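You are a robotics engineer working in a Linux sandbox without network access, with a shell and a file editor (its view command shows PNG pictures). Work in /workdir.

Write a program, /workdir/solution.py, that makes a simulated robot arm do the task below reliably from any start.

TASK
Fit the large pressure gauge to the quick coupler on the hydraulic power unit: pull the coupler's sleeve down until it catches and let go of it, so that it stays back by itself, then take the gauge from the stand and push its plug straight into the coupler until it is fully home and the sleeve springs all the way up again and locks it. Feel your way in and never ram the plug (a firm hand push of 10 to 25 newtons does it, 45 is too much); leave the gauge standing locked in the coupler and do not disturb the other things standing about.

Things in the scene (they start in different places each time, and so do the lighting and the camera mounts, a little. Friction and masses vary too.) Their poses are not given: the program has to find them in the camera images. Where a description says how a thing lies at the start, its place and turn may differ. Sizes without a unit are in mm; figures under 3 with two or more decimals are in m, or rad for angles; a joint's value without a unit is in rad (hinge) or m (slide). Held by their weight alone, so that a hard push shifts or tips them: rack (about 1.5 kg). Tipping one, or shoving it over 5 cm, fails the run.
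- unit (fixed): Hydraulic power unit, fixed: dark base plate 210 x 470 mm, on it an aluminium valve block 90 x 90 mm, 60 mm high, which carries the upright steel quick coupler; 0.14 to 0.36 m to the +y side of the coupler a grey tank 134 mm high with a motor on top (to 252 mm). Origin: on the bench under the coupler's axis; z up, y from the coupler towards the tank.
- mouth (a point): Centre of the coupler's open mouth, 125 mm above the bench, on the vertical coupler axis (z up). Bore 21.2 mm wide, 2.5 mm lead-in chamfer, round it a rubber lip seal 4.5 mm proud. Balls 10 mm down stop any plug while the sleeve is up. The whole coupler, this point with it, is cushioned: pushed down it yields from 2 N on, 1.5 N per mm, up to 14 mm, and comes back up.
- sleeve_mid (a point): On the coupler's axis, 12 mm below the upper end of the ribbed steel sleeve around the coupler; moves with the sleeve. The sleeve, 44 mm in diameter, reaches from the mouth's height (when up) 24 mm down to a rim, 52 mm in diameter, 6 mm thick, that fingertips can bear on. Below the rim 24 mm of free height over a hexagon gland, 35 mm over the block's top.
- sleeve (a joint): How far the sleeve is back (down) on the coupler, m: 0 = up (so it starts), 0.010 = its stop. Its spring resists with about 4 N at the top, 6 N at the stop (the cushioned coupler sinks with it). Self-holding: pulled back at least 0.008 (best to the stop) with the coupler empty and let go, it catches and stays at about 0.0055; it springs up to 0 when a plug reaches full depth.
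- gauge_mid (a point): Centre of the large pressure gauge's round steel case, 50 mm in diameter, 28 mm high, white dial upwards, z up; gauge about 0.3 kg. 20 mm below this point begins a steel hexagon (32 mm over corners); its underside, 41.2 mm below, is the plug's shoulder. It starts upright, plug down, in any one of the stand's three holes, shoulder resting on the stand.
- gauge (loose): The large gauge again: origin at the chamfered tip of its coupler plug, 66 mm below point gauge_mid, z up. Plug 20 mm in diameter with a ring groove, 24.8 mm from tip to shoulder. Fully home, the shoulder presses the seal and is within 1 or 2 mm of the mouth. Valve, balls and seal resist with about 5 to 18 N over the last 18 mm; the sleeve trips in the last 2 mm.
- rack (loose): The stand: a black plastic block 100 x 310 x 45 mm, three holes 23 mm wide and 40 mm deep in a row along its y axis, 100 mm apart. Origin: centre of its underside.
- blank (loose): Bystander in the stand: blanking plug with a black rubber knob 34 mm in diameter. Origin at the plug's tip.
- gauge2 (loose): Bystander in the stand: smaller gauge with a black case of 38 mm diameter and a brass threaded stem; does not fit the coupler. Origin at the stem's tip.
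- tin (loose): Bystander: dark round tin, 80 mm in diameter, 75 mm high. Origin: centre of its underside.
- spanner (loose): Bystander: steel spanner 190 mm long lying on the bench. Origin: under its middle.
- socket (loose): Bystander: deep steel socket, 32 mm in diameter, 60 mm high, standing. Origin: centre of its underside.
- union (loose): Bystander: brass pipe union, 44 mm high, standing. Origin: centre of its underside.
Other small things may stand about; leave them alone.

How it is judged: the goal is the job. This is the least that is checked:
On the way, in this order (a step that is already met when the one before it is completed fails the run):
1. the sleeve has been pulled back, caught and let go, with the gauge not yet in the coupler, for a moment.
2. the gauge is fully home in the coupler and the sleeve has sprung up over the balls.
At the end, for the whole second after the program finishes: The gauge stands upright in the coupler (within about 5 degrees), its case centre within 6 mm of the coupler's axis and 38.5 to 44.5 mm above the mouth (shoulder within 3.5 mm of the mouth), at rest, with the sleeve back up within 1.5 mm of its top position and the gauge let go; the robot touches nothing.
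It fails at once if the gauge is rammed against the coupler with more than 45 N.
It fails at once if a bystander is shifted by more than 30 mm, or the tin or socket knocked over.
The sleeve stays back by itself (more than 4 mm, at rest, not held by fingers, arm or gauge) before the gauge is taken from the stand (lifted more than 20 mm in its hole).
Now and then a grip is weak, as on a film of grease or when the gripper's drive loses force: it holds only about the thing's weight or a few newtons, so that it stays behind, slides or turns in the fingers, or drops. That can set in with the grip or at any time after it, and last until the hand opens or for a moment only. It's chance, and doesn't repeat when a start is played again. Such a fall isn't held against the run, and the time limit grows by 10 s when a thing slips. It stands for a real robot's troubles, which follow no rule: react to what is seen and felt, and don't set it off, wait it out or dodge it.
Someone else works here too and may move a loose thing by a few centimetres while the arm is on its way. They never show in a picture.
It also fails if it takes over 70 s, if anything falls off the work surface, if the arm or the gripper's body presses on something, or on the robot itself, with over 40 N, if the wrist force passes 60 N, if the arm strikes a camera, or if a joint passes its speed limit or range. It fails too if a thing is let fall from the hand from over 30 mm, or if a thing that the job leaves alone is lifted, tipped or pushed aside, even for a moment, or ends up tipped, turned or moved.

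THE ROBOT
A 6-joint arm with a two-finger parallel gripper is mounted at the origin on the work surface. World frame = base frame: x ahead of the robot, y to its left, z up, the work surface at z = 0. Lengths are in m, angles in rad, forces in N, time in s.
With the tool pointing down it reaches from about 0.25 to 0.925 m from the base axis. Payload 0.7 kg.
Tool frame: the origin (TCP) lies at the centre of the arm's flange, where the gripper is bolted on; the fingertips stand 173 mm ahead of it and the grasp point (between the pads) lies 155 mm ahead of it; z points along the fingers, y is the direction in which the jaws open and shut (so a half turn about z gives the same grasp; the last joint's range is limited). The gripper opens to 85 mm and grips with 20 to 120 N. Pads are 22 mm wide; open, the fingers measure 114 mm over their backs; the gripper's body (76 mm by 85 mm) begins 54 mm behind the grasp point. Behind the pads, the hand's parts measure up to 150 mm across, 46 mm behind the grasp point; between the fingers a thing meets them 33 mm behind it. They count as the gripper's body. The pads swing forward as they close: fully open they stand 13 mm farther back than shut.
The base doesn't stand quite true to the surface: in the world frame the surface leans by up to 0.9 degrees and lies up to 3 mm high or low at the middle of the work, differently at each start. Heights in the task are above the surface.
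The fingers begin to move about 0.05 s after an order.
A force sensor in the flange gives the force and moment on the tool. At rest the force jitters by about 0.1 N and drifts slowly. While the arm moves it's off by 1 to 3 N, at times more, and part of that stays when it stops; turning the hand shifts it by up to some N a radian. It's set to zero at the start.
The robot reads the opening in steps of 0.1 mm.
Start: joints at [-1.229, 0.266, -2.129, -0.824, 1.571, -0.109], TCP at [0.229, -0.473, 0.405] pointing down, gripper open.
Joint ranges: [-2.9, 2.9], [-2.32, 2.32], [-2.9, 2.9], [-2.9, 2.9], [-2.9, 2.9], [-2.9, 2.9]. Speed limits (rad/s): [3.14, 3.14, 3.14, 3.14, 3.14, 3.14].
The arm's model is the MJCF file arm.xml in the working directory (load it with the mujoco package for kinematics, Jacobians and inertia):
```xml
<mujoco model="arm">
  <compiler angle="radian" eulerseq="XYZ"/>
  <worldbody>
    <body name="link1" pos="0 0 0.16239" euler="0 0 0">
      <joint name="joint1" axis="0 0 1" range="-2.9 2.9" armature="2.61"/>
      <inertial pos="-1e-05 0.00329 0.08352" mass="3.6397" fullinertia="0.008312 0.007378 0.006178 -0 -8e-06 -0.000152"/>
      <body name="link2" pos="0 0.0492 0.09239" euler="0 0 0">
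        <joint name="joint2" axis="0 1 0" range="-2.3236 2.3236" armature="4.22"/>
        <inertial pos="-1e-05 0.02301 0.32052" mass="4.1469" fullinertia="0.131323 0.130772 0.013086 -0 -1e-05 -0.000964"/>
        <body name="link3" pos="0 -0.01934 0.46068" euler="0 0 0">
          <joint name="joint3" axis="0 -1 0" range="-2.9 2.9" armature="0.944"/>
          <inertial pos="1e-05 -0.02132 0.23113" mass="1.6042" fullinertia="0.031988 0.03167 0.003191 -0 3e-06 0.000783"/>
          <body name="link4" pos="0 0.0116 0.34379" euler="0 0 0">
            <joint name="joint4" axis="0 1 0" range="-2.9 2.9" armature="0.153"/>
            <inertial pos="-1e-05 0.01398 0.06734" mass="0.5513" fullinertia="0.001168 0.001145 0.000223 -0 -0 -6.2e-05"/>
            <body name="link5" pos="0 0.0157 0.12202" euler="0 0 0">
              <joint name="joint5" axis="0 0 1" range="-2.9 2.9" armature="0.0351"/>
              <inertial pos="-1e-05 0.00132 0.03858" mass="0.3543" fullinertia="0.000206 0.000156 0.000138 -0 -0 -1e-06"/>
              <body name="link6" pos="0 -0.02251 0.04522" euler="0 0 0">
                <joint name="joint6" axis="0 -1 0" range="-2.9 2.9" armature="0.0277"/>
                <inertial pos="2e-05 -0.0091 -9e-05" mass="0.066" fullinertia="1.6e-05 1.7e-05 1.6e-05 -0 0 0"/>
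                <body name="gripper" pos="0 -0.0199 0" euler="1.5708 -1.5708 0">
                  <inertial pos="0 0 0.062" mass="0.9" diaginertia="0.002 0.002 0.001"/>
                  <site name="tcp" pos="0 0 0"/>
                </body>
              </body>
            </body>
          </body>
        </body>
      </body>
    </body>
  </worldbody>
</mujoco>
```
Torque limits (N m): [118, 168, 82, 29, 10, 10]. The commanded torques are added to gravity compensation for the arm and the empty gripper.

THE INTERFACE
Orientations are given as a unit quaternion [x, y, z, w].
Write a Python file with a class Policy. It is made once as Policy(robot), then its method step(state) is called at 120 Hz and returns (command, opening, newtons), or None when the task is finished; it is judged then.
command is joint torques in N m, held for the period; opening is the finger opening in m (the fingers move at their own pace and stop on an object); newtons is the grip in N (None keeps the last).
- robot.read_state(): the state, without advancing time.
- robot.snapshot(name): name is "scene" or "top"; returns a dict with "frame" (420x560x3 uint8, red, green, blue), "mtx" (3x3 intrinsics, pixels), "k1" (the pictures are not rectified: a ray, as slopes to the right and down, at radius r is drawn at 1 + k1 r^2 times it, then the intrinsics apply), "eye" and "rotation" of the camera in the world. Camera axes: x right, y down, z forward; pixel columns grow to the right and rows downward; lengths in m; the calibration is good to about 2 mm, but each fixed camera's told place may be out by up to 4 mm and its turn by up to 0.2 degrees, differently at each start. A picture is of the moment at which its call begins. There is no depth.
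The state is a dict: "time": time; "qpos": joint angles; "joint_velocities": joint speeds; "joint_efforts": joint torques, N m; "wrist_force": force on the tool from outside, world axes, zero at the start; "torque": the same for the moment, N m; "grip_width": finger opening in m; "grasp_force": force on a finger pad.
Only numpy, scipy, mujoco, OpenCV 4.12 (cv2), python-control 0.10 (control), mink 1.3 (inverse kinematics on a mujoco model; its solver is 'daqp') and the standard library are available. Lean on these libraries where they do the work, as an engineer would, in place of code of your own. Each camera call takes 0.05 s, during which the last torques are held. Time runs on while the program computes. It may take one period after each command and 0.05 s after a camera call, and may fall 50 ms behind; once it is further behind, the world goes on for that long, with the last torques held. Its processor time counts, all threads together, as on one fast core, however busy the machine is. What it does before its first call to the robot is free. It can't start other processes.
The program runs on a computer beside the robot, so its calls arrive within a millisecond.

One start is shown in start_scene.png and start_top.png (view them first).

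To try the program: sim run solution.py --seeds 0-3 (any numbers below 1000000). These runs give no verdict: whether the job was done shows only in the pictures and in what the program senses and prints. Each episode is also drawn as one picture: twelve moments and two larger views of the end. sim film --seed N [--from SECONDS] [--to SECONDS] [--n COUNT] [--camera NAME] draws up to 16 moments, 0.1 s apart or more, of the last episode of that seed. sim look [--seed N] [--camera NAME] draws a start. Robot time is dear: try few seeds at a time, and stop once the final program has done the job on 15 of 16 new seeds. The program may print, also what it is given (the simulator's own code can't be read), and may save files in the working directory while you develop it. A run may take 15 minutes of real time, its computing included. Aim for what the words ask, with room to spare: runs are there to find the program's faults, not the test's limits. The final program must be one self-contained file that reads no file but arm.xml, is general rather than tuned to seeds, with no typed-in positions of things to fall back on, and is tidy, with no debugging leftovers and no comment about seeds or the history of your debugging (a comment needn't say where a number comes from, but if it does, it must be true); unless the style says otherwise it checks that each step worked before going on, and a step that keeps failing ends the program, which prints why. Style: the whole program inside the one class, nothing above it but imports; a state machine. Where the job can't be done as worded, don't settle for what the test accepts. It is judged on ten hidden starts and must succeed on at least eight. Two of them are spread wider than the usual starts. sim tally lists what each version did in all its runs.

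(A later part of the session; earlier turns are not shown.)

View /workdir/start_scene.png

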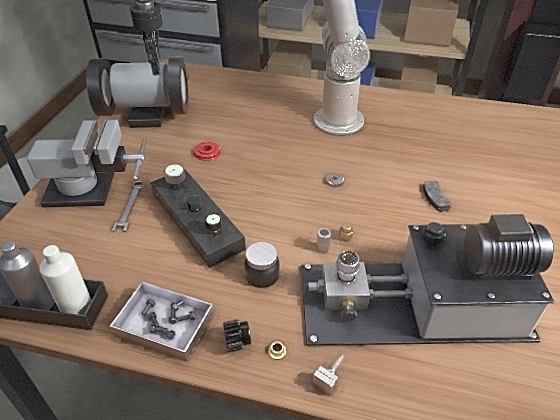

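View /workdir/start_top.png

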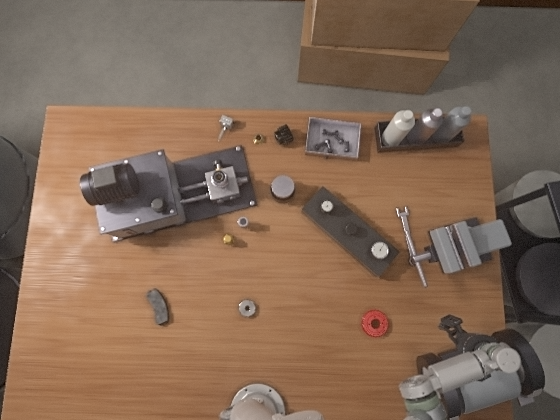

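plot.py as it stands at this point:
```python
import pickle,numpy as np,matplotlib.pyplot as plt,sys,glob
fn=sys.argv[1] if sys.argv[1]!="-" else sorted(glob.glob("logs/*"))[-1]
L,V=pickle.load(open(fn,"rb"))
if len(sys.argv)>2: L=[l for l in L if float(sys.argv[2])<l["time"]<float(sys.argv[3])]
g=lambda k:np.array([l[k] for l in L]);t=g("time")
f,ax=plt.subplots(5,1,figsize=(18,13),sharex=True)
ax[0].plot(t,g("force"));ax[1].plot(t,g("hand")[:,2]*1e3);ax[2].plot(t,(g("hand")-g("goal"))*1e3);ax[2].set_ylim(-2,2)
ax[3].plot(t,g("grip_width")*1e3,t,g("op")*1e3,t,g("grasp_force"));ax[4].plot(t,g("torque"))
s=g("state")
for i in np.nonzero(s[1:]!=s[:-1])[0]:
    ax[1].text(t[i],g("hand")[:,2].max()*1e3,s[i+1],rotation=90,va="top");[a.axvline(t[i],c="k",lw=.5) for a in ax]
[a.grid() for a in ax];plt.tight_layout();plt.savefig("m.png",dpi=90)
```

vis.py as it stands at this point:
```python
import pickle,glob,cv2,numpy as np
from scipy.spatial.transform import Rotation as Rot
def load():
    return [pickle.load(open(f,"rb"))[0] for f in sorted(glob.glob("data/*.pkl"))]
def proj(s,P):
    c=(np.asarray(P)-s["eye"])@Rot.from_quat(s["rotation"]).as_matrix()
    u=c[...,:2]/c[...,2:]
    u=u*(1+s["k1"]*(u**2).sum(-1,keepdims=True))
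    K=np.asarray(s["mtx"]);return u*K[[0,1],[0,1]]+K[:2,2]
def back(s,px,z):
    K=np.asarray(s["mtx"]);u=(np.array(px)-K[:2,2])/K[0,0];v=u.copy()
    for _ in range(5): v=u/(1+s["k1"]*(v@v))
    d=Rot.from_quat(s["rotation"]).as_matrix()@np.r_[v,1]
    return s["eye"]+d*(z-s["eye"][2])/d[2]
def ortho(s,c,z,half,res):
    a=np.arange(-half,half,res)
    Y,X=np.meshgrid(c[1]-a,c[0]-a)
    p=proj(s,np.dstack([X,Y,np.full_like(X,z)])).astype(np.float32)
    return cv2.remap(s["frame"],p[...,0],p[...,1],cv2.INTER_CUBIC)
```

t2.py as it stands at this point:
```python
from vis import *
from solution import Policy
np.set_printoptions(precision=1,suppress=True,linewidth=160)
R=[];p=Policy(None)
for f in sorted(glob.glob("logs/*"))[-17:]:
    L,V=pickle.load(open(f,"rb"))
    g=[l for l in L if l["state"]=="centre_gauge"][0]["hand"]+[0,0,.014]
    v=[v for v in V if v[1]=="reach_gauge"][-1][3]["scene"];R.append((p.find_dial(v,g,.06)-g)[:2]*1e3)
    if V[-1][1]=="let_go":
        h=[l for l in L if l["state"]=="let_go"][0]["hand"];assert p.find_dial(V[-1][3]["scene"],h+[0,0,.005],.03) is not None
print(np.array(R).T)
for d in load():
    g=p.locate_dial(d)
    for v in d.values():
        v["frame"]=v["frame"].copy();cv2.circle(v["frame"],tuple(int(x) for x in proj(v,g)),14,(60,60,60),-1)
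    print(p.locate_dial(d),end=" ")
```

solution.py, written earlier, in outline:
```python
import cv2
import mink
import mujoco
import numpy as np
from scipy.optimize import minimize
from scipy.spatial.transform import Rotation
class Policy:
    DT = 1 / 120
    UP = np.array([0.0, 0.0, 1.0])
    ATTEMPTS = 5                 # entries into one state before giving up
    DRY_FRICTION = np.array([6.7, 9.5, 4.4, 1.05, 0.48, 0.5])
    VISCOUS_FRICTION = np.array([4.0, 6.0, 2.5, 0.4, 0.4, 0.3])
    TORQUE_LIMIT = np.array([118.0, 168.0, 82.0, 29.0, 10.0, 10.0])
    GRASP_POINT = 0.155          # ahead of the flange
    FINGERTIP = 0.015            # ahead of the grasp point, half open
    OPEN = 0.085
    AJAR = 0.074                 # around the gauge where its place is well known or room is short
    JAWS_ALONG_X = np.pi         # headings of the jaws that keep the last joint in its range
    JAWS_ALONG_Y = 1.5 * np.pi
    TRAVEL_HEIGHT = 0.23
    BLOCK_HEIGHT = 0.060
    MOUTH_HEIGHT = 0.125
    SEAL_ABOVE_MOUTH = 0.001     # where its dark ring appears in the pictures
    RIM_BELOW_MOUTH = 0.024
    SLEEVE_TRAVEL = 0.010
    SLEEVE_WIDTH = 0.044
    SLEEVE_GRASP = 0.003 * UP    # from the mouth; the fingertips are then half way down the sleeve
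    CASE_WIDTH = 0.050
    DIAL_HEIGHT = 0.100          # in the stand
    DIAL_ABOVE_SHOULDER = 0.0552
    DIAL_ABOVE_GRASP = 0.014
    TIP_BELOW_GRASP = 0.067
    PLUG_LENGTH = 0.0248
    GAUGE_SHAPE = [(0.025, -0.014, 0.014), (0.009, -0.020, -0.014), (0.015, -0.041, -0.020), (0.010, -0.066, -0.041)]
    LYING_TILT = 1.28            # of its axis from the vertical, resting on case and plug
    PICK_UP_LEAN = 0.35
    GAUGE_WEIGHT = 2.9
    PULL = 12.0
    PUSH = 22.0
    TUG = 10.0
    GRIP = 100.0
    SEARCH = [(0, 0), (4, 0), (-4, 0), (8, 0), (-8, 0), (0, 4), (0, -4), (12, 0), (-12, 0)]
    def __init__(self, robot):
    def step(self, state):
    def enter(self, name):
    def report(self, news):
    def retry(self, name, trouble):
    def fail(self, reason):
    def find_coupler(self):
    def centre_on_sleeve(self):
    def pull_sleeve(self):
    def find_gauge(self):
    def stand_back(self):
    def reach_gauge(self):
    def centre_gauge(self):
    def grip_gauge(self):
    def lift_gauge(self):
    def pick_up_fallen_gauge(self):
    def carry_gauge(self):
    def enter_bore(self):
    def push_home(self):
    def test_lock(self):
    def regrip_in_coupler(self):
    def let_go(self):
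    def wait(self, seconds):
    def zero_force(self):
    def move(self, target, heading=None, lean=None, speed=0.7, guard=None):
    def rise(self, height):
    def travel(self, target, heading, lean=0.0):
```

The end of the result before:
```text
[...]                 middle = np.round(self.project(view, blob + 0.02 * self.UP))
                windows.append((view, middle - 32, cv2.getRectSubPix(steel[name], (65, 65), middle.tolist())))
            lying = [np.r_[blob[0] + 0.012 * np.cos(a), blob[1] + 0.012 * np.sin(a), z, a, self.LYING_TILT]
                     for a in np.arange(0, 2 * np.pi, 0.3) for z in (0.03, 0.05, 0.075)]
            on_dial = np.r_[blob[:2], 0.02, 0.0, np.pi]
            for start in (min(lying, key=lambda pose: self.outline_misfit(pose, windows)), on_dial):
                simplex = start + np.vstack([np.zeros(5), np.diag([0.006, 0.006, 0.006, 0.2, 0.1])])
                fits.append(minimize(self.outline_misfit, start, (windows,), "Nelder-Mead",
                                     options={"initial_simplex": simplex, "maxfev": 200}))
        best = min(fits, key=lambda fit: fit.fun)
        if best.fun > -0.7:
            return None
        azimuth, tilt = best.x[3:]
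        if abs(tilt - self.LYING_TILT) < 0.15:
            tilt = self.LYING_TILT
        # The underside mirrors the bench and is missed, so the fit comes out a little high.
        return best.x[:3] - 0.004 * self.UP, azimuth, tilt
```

```bash
cd /workdir; cat > multi.txt <<'E'
B2=Policy
class Policy(B2):
    def push_home(s):
        if s.entries["push_home"]==1:
            yield
            return "test_lock"
        return (yield from super().push_home())
E
cat solution.py wrap.txt multi.txt > dev_multi.py; sim run dev_multi.py --seeds 12; python plot.py - 2 60
cat > t2.py <<'E'
from vis import *
from solution import Policy
np.set_printoptions(precision=1,suppress=True,linewidth=200)
p=Policy(None);R=[];C=[]
for f in sorted(glob.glob("logs/*"))[-18:]:
    L,V=pickle.load(open(f,"rb"))
    g=[l for l in L if l["state"]=="centre_gauge"][0]["hand"]+[0,0,.0]
    a=dict(V[0][3]["scene"],eye=V[1][3]["scene"]["eye"]);b=V[-1][3]["scene"]
    pic,pts=p.rectify(a,g,.23,.23,.001);S=p.disc_scores(pic,.001,.016)-.6*p.disc_scores(pic,.001);r=np.linalg.norm(pts-g,axis=2);S[(abs(r-.1)>.015)&(abs(r-.2)>.015)]=-99
    c=p.peak(S,pts)[0];A,B=[p.rectify(v,c,.03,.03,.0005)[0].mean(2) for v in(a,b)]
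    w=np.eye(2,3,dtype=np.float32);cv2.findTransformECC(A,B,w,cv2.MOTION_TRANSLATION);R.append(np.hypot(*w[:,2])*.5)
    ps=[l for l in L if l["state"]=="pull_sleeve"];p.mouth=np.r_[ps[-1]["goal"][:2],.125];C.append(p.dial_in_coupler(V[0][3]))
print("small gauge moved, mm",np.array(R));print(C)
for f in sorted(glob.glob("droplogs/*")):
    L,V=pickle.load(open(f,"rb"));ps=[l for l in L if l["state"]=="pull_sleeve"];p.mouth=np.r_[ps[-1]["goal"][:2],.125];print(p.dial_in_coupler(V[-1][3]),p.locate_dial(V[-1][3]))
E
python t2.py
```

View /workdir/m.png

```text
seed 12: ran (40.68 s, 0.08 s of it while the program computed)
  peaks (forces smoothed over 0.04 s; joint_speed as a share of its limit): {'wrist_N': 18.48, 'joint_speed': 0.65}
  printed:
    logs/1799219965148460696.pkl
    15.3 s: the sleeve stays 6.4 mm back
    31.7 s: the gauge does not stand a tug
    36.6 s: the gauge stands a tug
    39.2 s: the gauge is locked in the coupler
seed 12 drawn, picture: /workdir/pics/film_49_12.png
1 run
small gauge moved, mm [0.  0.  0.  0.  0.2 0.  0.1 0.  0.  0.3 0.1 0.1 0.3 0.1 0.  0.  3.8 0. ]
[False, False, False, False, False, False, False, False, False, False, False, False, False, False, False, False, False, False]
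False None
False None
False None
False None
```

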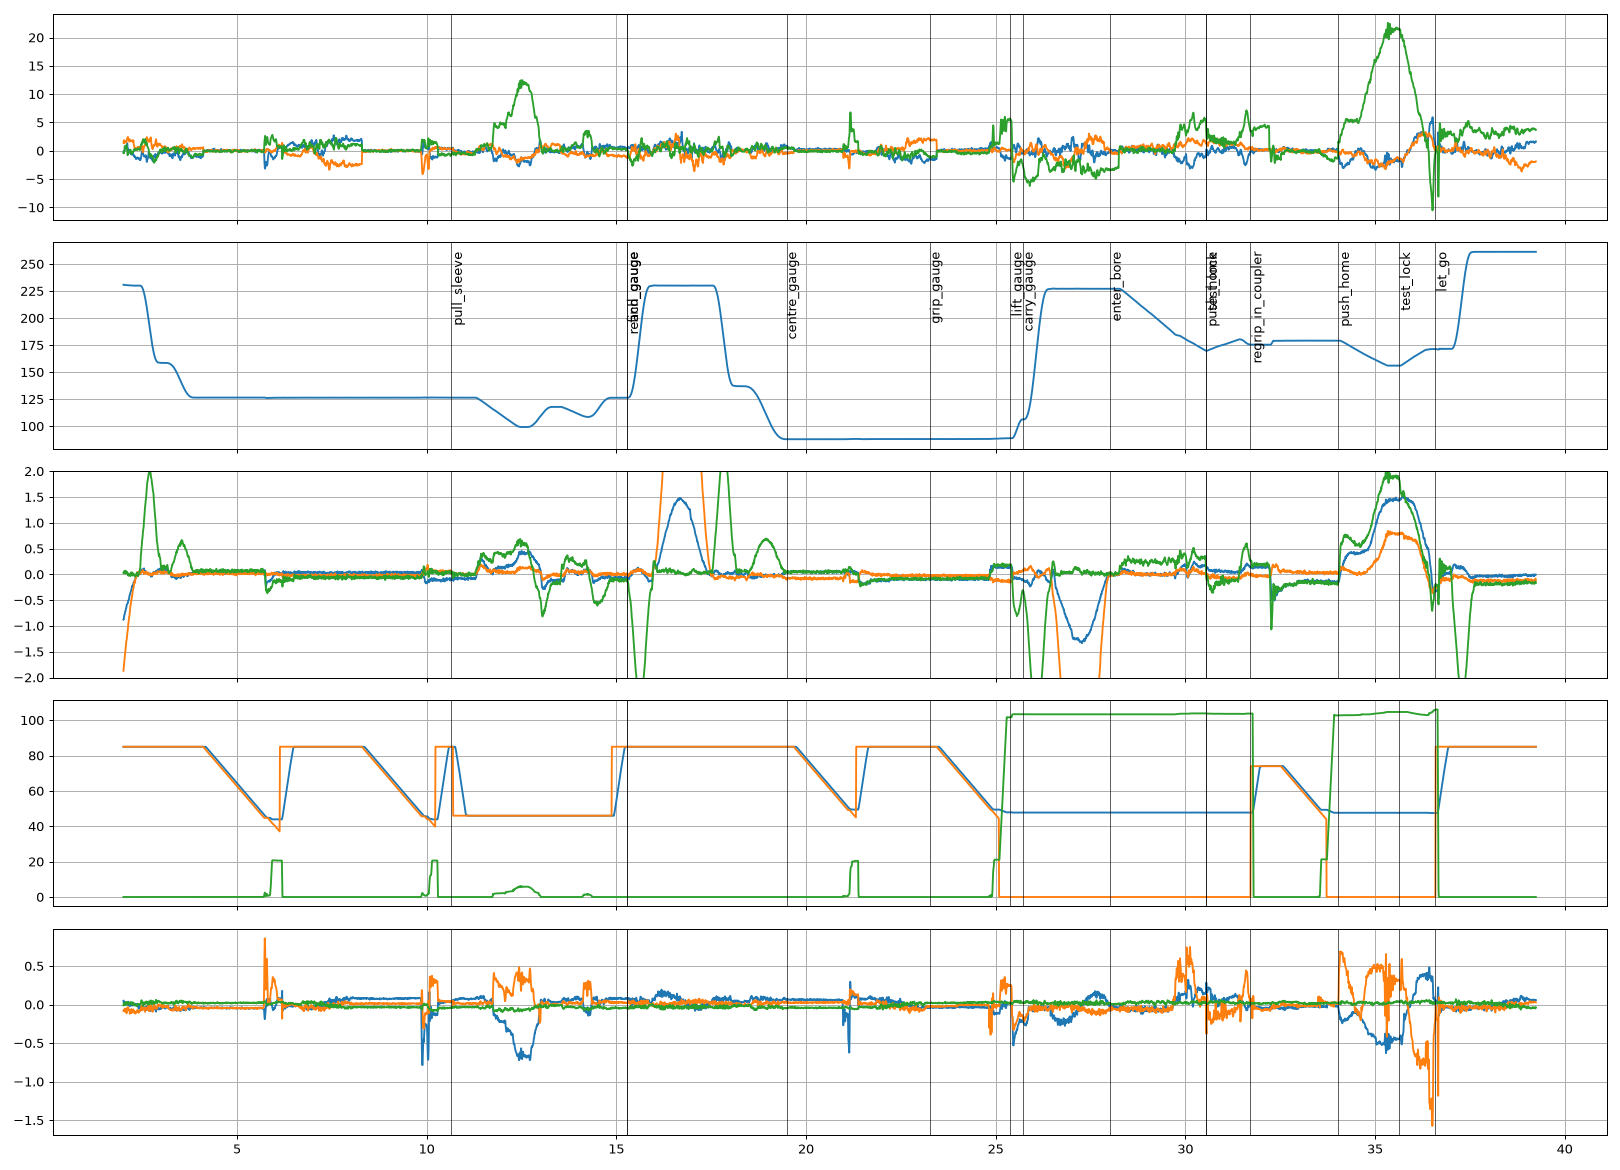

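```bash
cd /workdir; sim run solution.py --seeds 1000-1007 | grep -v -E "printed"
```

```text
seed 1000: ran (36.19 s)
  peaks (forces smoothed over 0.04 s; joint_speed as a share of its limit): {'wrist_N': 18.06, 'joint_speed': 0.66}
    15.5 s: the sleeve stays 6.5 mm back
    32.2 s: the gauge stands a tug
    34.8 s: the gauge is locked in the coupler
seed 1001: ran (35.84 s)
  peaks (forces smoothed over 0.04 s; joint_speed as a share of its limit): {'wrist_N': 18.94, 'joint_speed': 0.61}
    15.1 s: the sleeve stays 6.5 mm back
    31.9 s: the gauge stands a tug
    34.5 s: the gauge is locked in the coupler
seed 1002: ran (40.15 s)
  peaks (forces smoothed over 0.04 s; joint_speed as a share of its limit): {'wrist_N': 18.99, 'joint_speed': 0.64}
    15.1 s: the sleeve stays 6.3 mm back
    29.2 s: the fingers slide on the gauge
    31.6 s: the grip on the gauge is weak
    36.1 s: the gauge stands a tug
    38.8 s: the gauge is locked in the coupler
seed 1003: ran (35.45 s)
  peaks (forces smoothed over 0.04 s; joint_speed as a share of its limit): {'wrist_N': 19.46, 'joint_speed': 0.68}
    14.5 s: the sleeve stays 6.4 mm back
    31.5 s: the gauge stands a tug
    34.1 s: the gauge is locked in the coupler
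seed 1004: ran (35.38 s)
  peaks (forces smoothed over 0.04 s; joint_speed as a share of its limit): {'wrist_N': 17.95, 'joint_speed': 0.66}
    14.9 s: the sleeve stays 4.9 mm back
    31.4 s: the gauge stands a tug
    34.0 s: the gauge is locked in the coupler
seed 1005: ran (35.81 s)
  peaks (forces smoothed over 0.04 s; joint_speed as a share of its limit): {'wrist_N': 17.86, 'joint_speed': 0.72}
    14.9 s: the sleeve stays 5.8 mm back
    31.8 s: the gauge stands a tug
    34.5 s: the gauge is locked in the coupler
seed 1006: ran (35.9 s)
  peaks (forces smoothed over 0.04 s; joint_speed as a share of its limit): {'wrist_N': 19.44, 'joint_speed': 0.71}
    15.0 s: the sleeve stays 7.1 mm back
    31.9 s: the gauge stands a tug
    34.5 s: the gauge is locked in the coupler
seed 1007: ran (36.45 s)
  peaks (forces smoothed over 0.04 s; joint_speed as a share of its limit): {'wrist_N': 17.13, 'joint_speed': 0.63}
    15.1 s: the sleeve stays 6.7 mm back
    32.5 s: the gauge stands a tug
    35.1 s: the gauge is locked in the coupler
seed 1000 drawn, picture: /workdir/pics/film_57_1000.png
seed 1001 drawn, picture: /workdir/pics/film_57_1001.png
seed 1002 drawn, picture: /workdir/pics/film_57_1002.png
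seed 1003 drawn, picture: /workdir/pics/film_57_1003.png
seed 1004 drawn, picture: /workdir/pics/film_57_1004.png
seed 1005 drawn, picture: /workdir/pics/film_57_1005.png
seed 1006 drawn, picture: /workdir/pics/film_57_1006.png
seed 1007 drawn, picture: /workdir/pics/film_57_1007.png
8 run
```

```bash
cd /workdir; sim run solution.py --seeds 1008-1015 | grep -v -E "printed|drawn"; python - <<'E'
import cv2,glob,numpy as np
ims=[cv2.imread(glob.glob(f"pics/film_*_{s}.png")[0]) for s in range(1000,1016)]
for k in(0,1):
    t=[np.hstack([cv2.resize(i[60:225,30:300],(405,248),interpolation=cv2.INTER_CUBIC),cv2.resize(i[795:1125,660:1200],(405,248),interpolation=cv2.INTER_AREA)]) for i in ims[8*k:8*k+8]]
    cv2.imwrite(f"end{k}.png",np.vstack([np.hstack(t[j:j+2]) for j in range(0,8,2)]))
E
sim tally solution.py
```

View /workdir/end0.png

View /workdir/end1.png

```text
seed 1008: ran (37.51 s)
  peaks (forces smoothed over 0.04 s; joint_speed as a share of its limit): {'wrist_N': 18.87, 'joint_speed': 0.64}
    15.3 s: the sleeve stays 6.5 mm back
    33.5 s: the gauge stands a tug
    36.2 s: the gauge is locked in the coupler
seed 1009: ran (35.97 s)
  peaks (forces smoothed over 0.04 s; joint_speed as a share of its limit): {'wrist_N': 18.11, 'joint_speed': 0.63}
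    14.8 s: the sleeve stays 6.6 mm back
    32.0 s: the gauge stands a tug
    34.6 s: the gauge is locked in the coupler
seed 1010: ran (36.31 s)
  peaks (forces smoothed over 0.04 s; joint_speed as a share of its limit): {'wrist_N': 20.25, 'joint_speed': 0.71}
    15.1 s: the sleeve stays 7.0 mm back
    32.3 s: the gauge stands a tug
    35.0 s: the gauge is locked in the coupler
seed 1011: ran (35.78 s)
  peaks (forces smoothed over 0.04 s; joint_speed as a share of its limit): {'wrist_N': 18.29, 'joint_speed': 0.62}
    15.2 s: the sleeve stays 6.8 mm back
    31.8 s: the gauge stands a tug
    34.4 s: the gauge is locked in the coupler
seed 1012: ran (38.67 s)
  peaks (forces smoothed over 0.04 s; joint_speed as a share of its limit): {'wrist_N': 17.69, 'joint_speed': 0.62}
    15.4 s: the sleeve stays 6.1 mm back
    30.1 s: the fingers slide on the gauge
    34.7 s: the gauge stands a tug
    37.3 s: the gauge is locked in the coupler
seed 1013: ran (37.95 s)
  peaks (forces smoothed over 0.04 s; joint_speed as a share of its limit): {'wrist_N': 18.89, 'joint_speed': 0.65}
    15.2 s: the sleeve stays 6.8 mm back
    25.2 s: the grip on the gauge is weak
    34.0 s: the gauge stands a tug
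    36.6 s: the gauge is locked in the coupler
seed 1014: ran (36.12 s)
  peaks (forces smoothed over 0.04 s; joint_speed as a share of its limit): {'wrist_N': 17.82, 'joint_speed': 0.74}
    15.5 s: the sleeve stays 6.9 mm back
    32.1 s: the gauge stands a tug
    34.8 s: the gauge is locked in the coupler
seed 1015: ran (36.63 s)
  peaks (forces smoothed over 0.04 s; joint_speed as a share of its limit): {'wrist_N': 18.29, 'joint_speed': 0.64}
    15.4 s: the sleeve stays 6.8 mm back
    32.6 s: the gauge stands a tug
    35.3 s: the gauge is locked in the coupler
8 run
version 1, cap.py: 12 runs, on seeds 0-11; peak wrist force 0 N, highest fall 0 mm, largest shift of a thing to be left alone 0 mm
version 2, ident.py: 1 runs, on seeds 0; peak wrist force 1 N, highest fall 0 mm, largest shift of a thing to be left alone 0 mm
version 3, dev.py: 5 runs, on seeds 0-4; peak wrist force 18 N, highest fall 0 mm, largest shift of a thing to be left alone 0 mm
version 4, dev.py: 6 runs, on seeds 4-9; peak wrist force 13 N, highest fall 0 mm, largest shift of a thing to be left alone 0 mm
version 5, dev.py: 2 runs, on seeds 4-5; peak wrist force 19 N, highest fall 0 mm, largest shift of a thing to be left alone 0 mm
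version 6, dev_sh.py: 1 runs, on seeds 6; peak wrist force 21 N, highest fall 0 mm, largest shift of a thing to be left alone 0 mm
version 7, dev_drop.py: 4 runs, on seeds 7-10; peak wrist force 12 N, highest fall 133 mm, largest shift of a thing to be left alone 2 mm
version 8, dev.py: 12 runs, on seeds 20-31; peak wrist force 20 N, highest fall 0 mm, largest shift of a thing to be left alone 0 mm
version 9, dev_multi.py: 1 runs, on seeds 11; peak wrist force 13 N, highest fall 0 mm, largest shift of a thing to be left alone 0 mm
version 10, dev_drop.py: 4 runs, on seeds 32-35; peak wrist force 19 N, highest fall 118 mm, largest shift of a thing to be left alone 4 mm
version 11, dev_multi.py: 1 runs, on seeds 12; peak wrist force 18 N, highest fall 0 mm, largest shift of a thing to be left alone 0 mm
version 12, solution.py as it stands: 16 runs, on seeds 1000-1015; peak wrist force 20 N, highest fall 0 mm, largest shift of a thing to be left alone 0 mm
```

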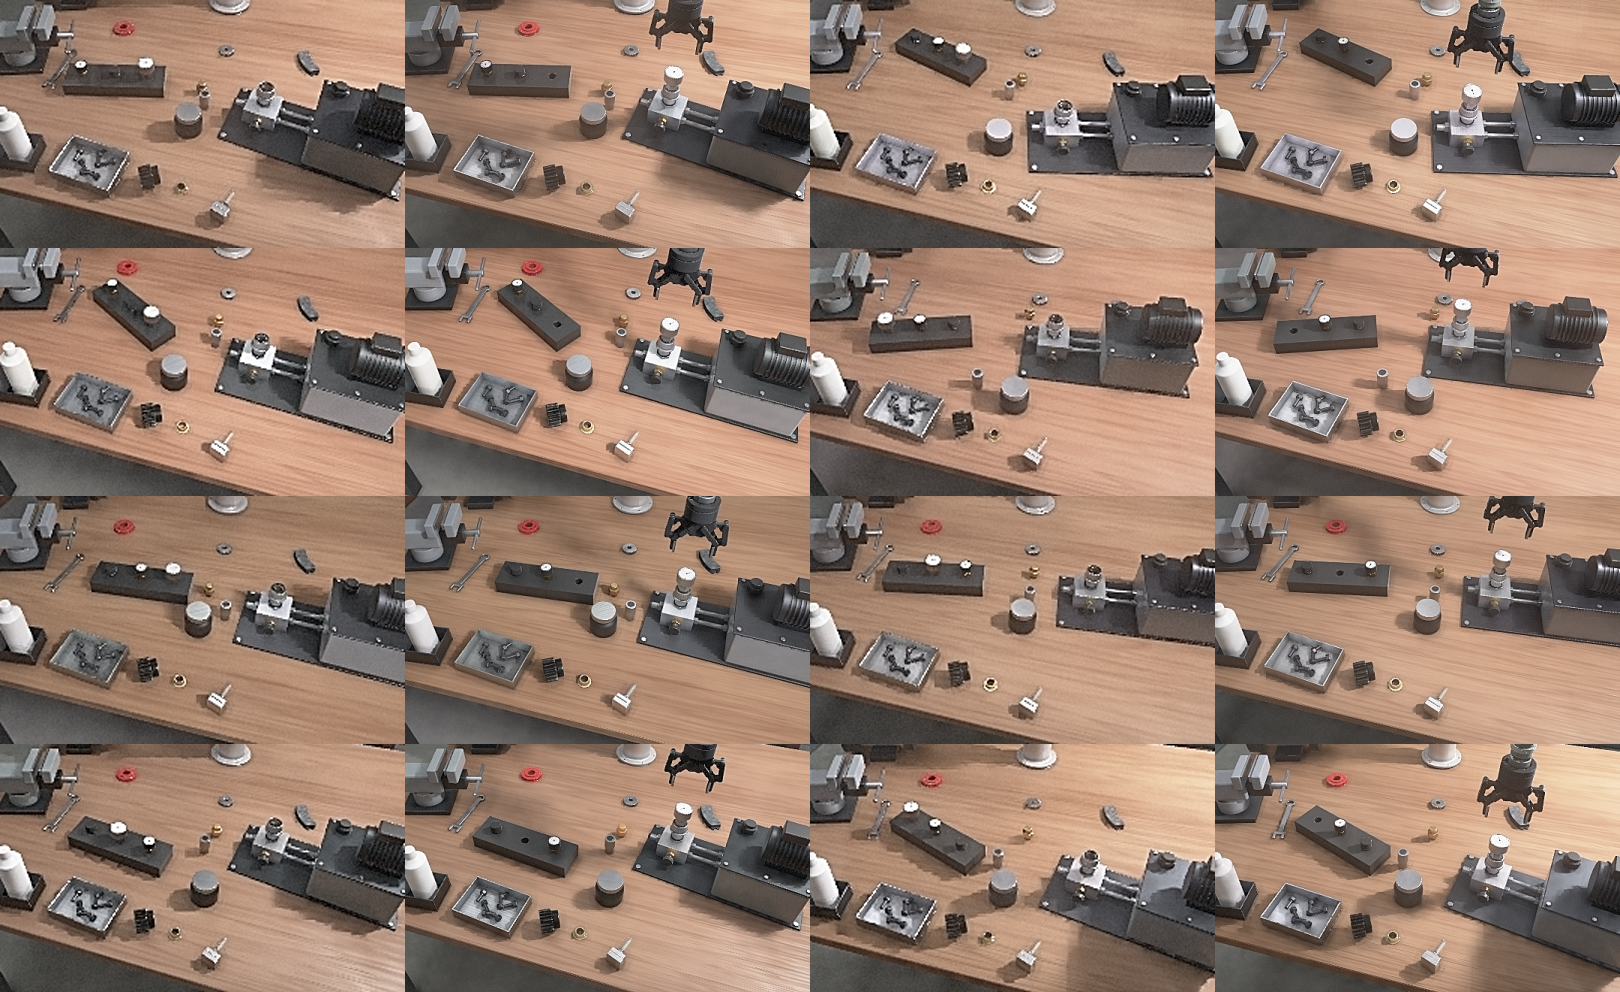

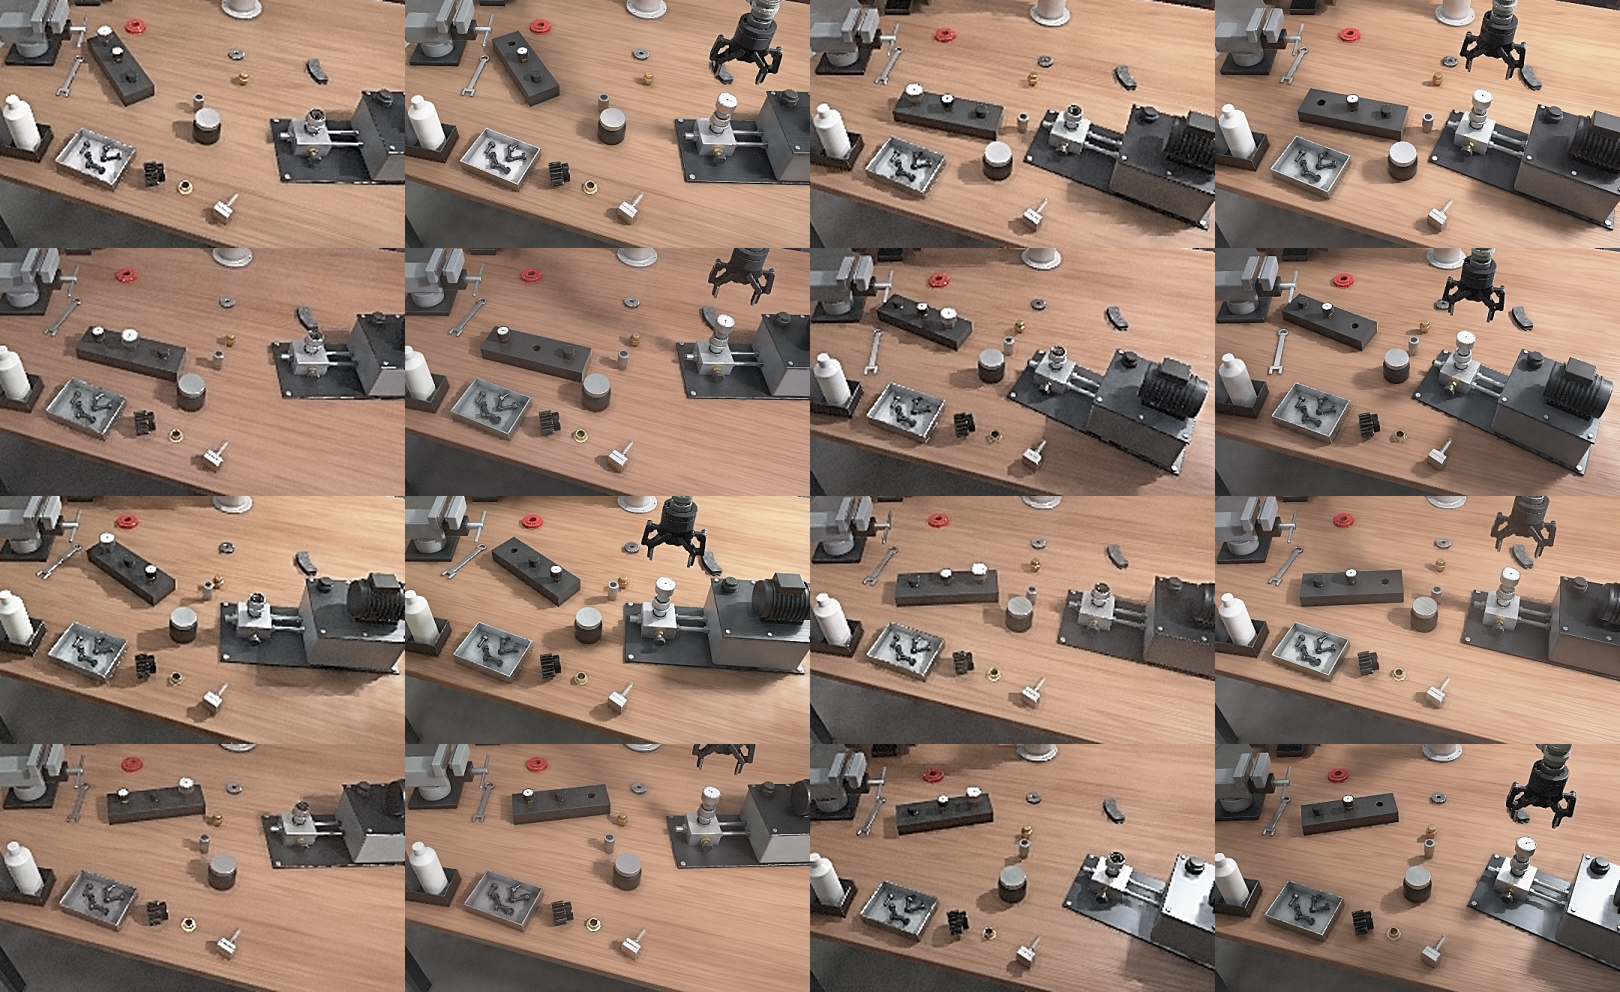

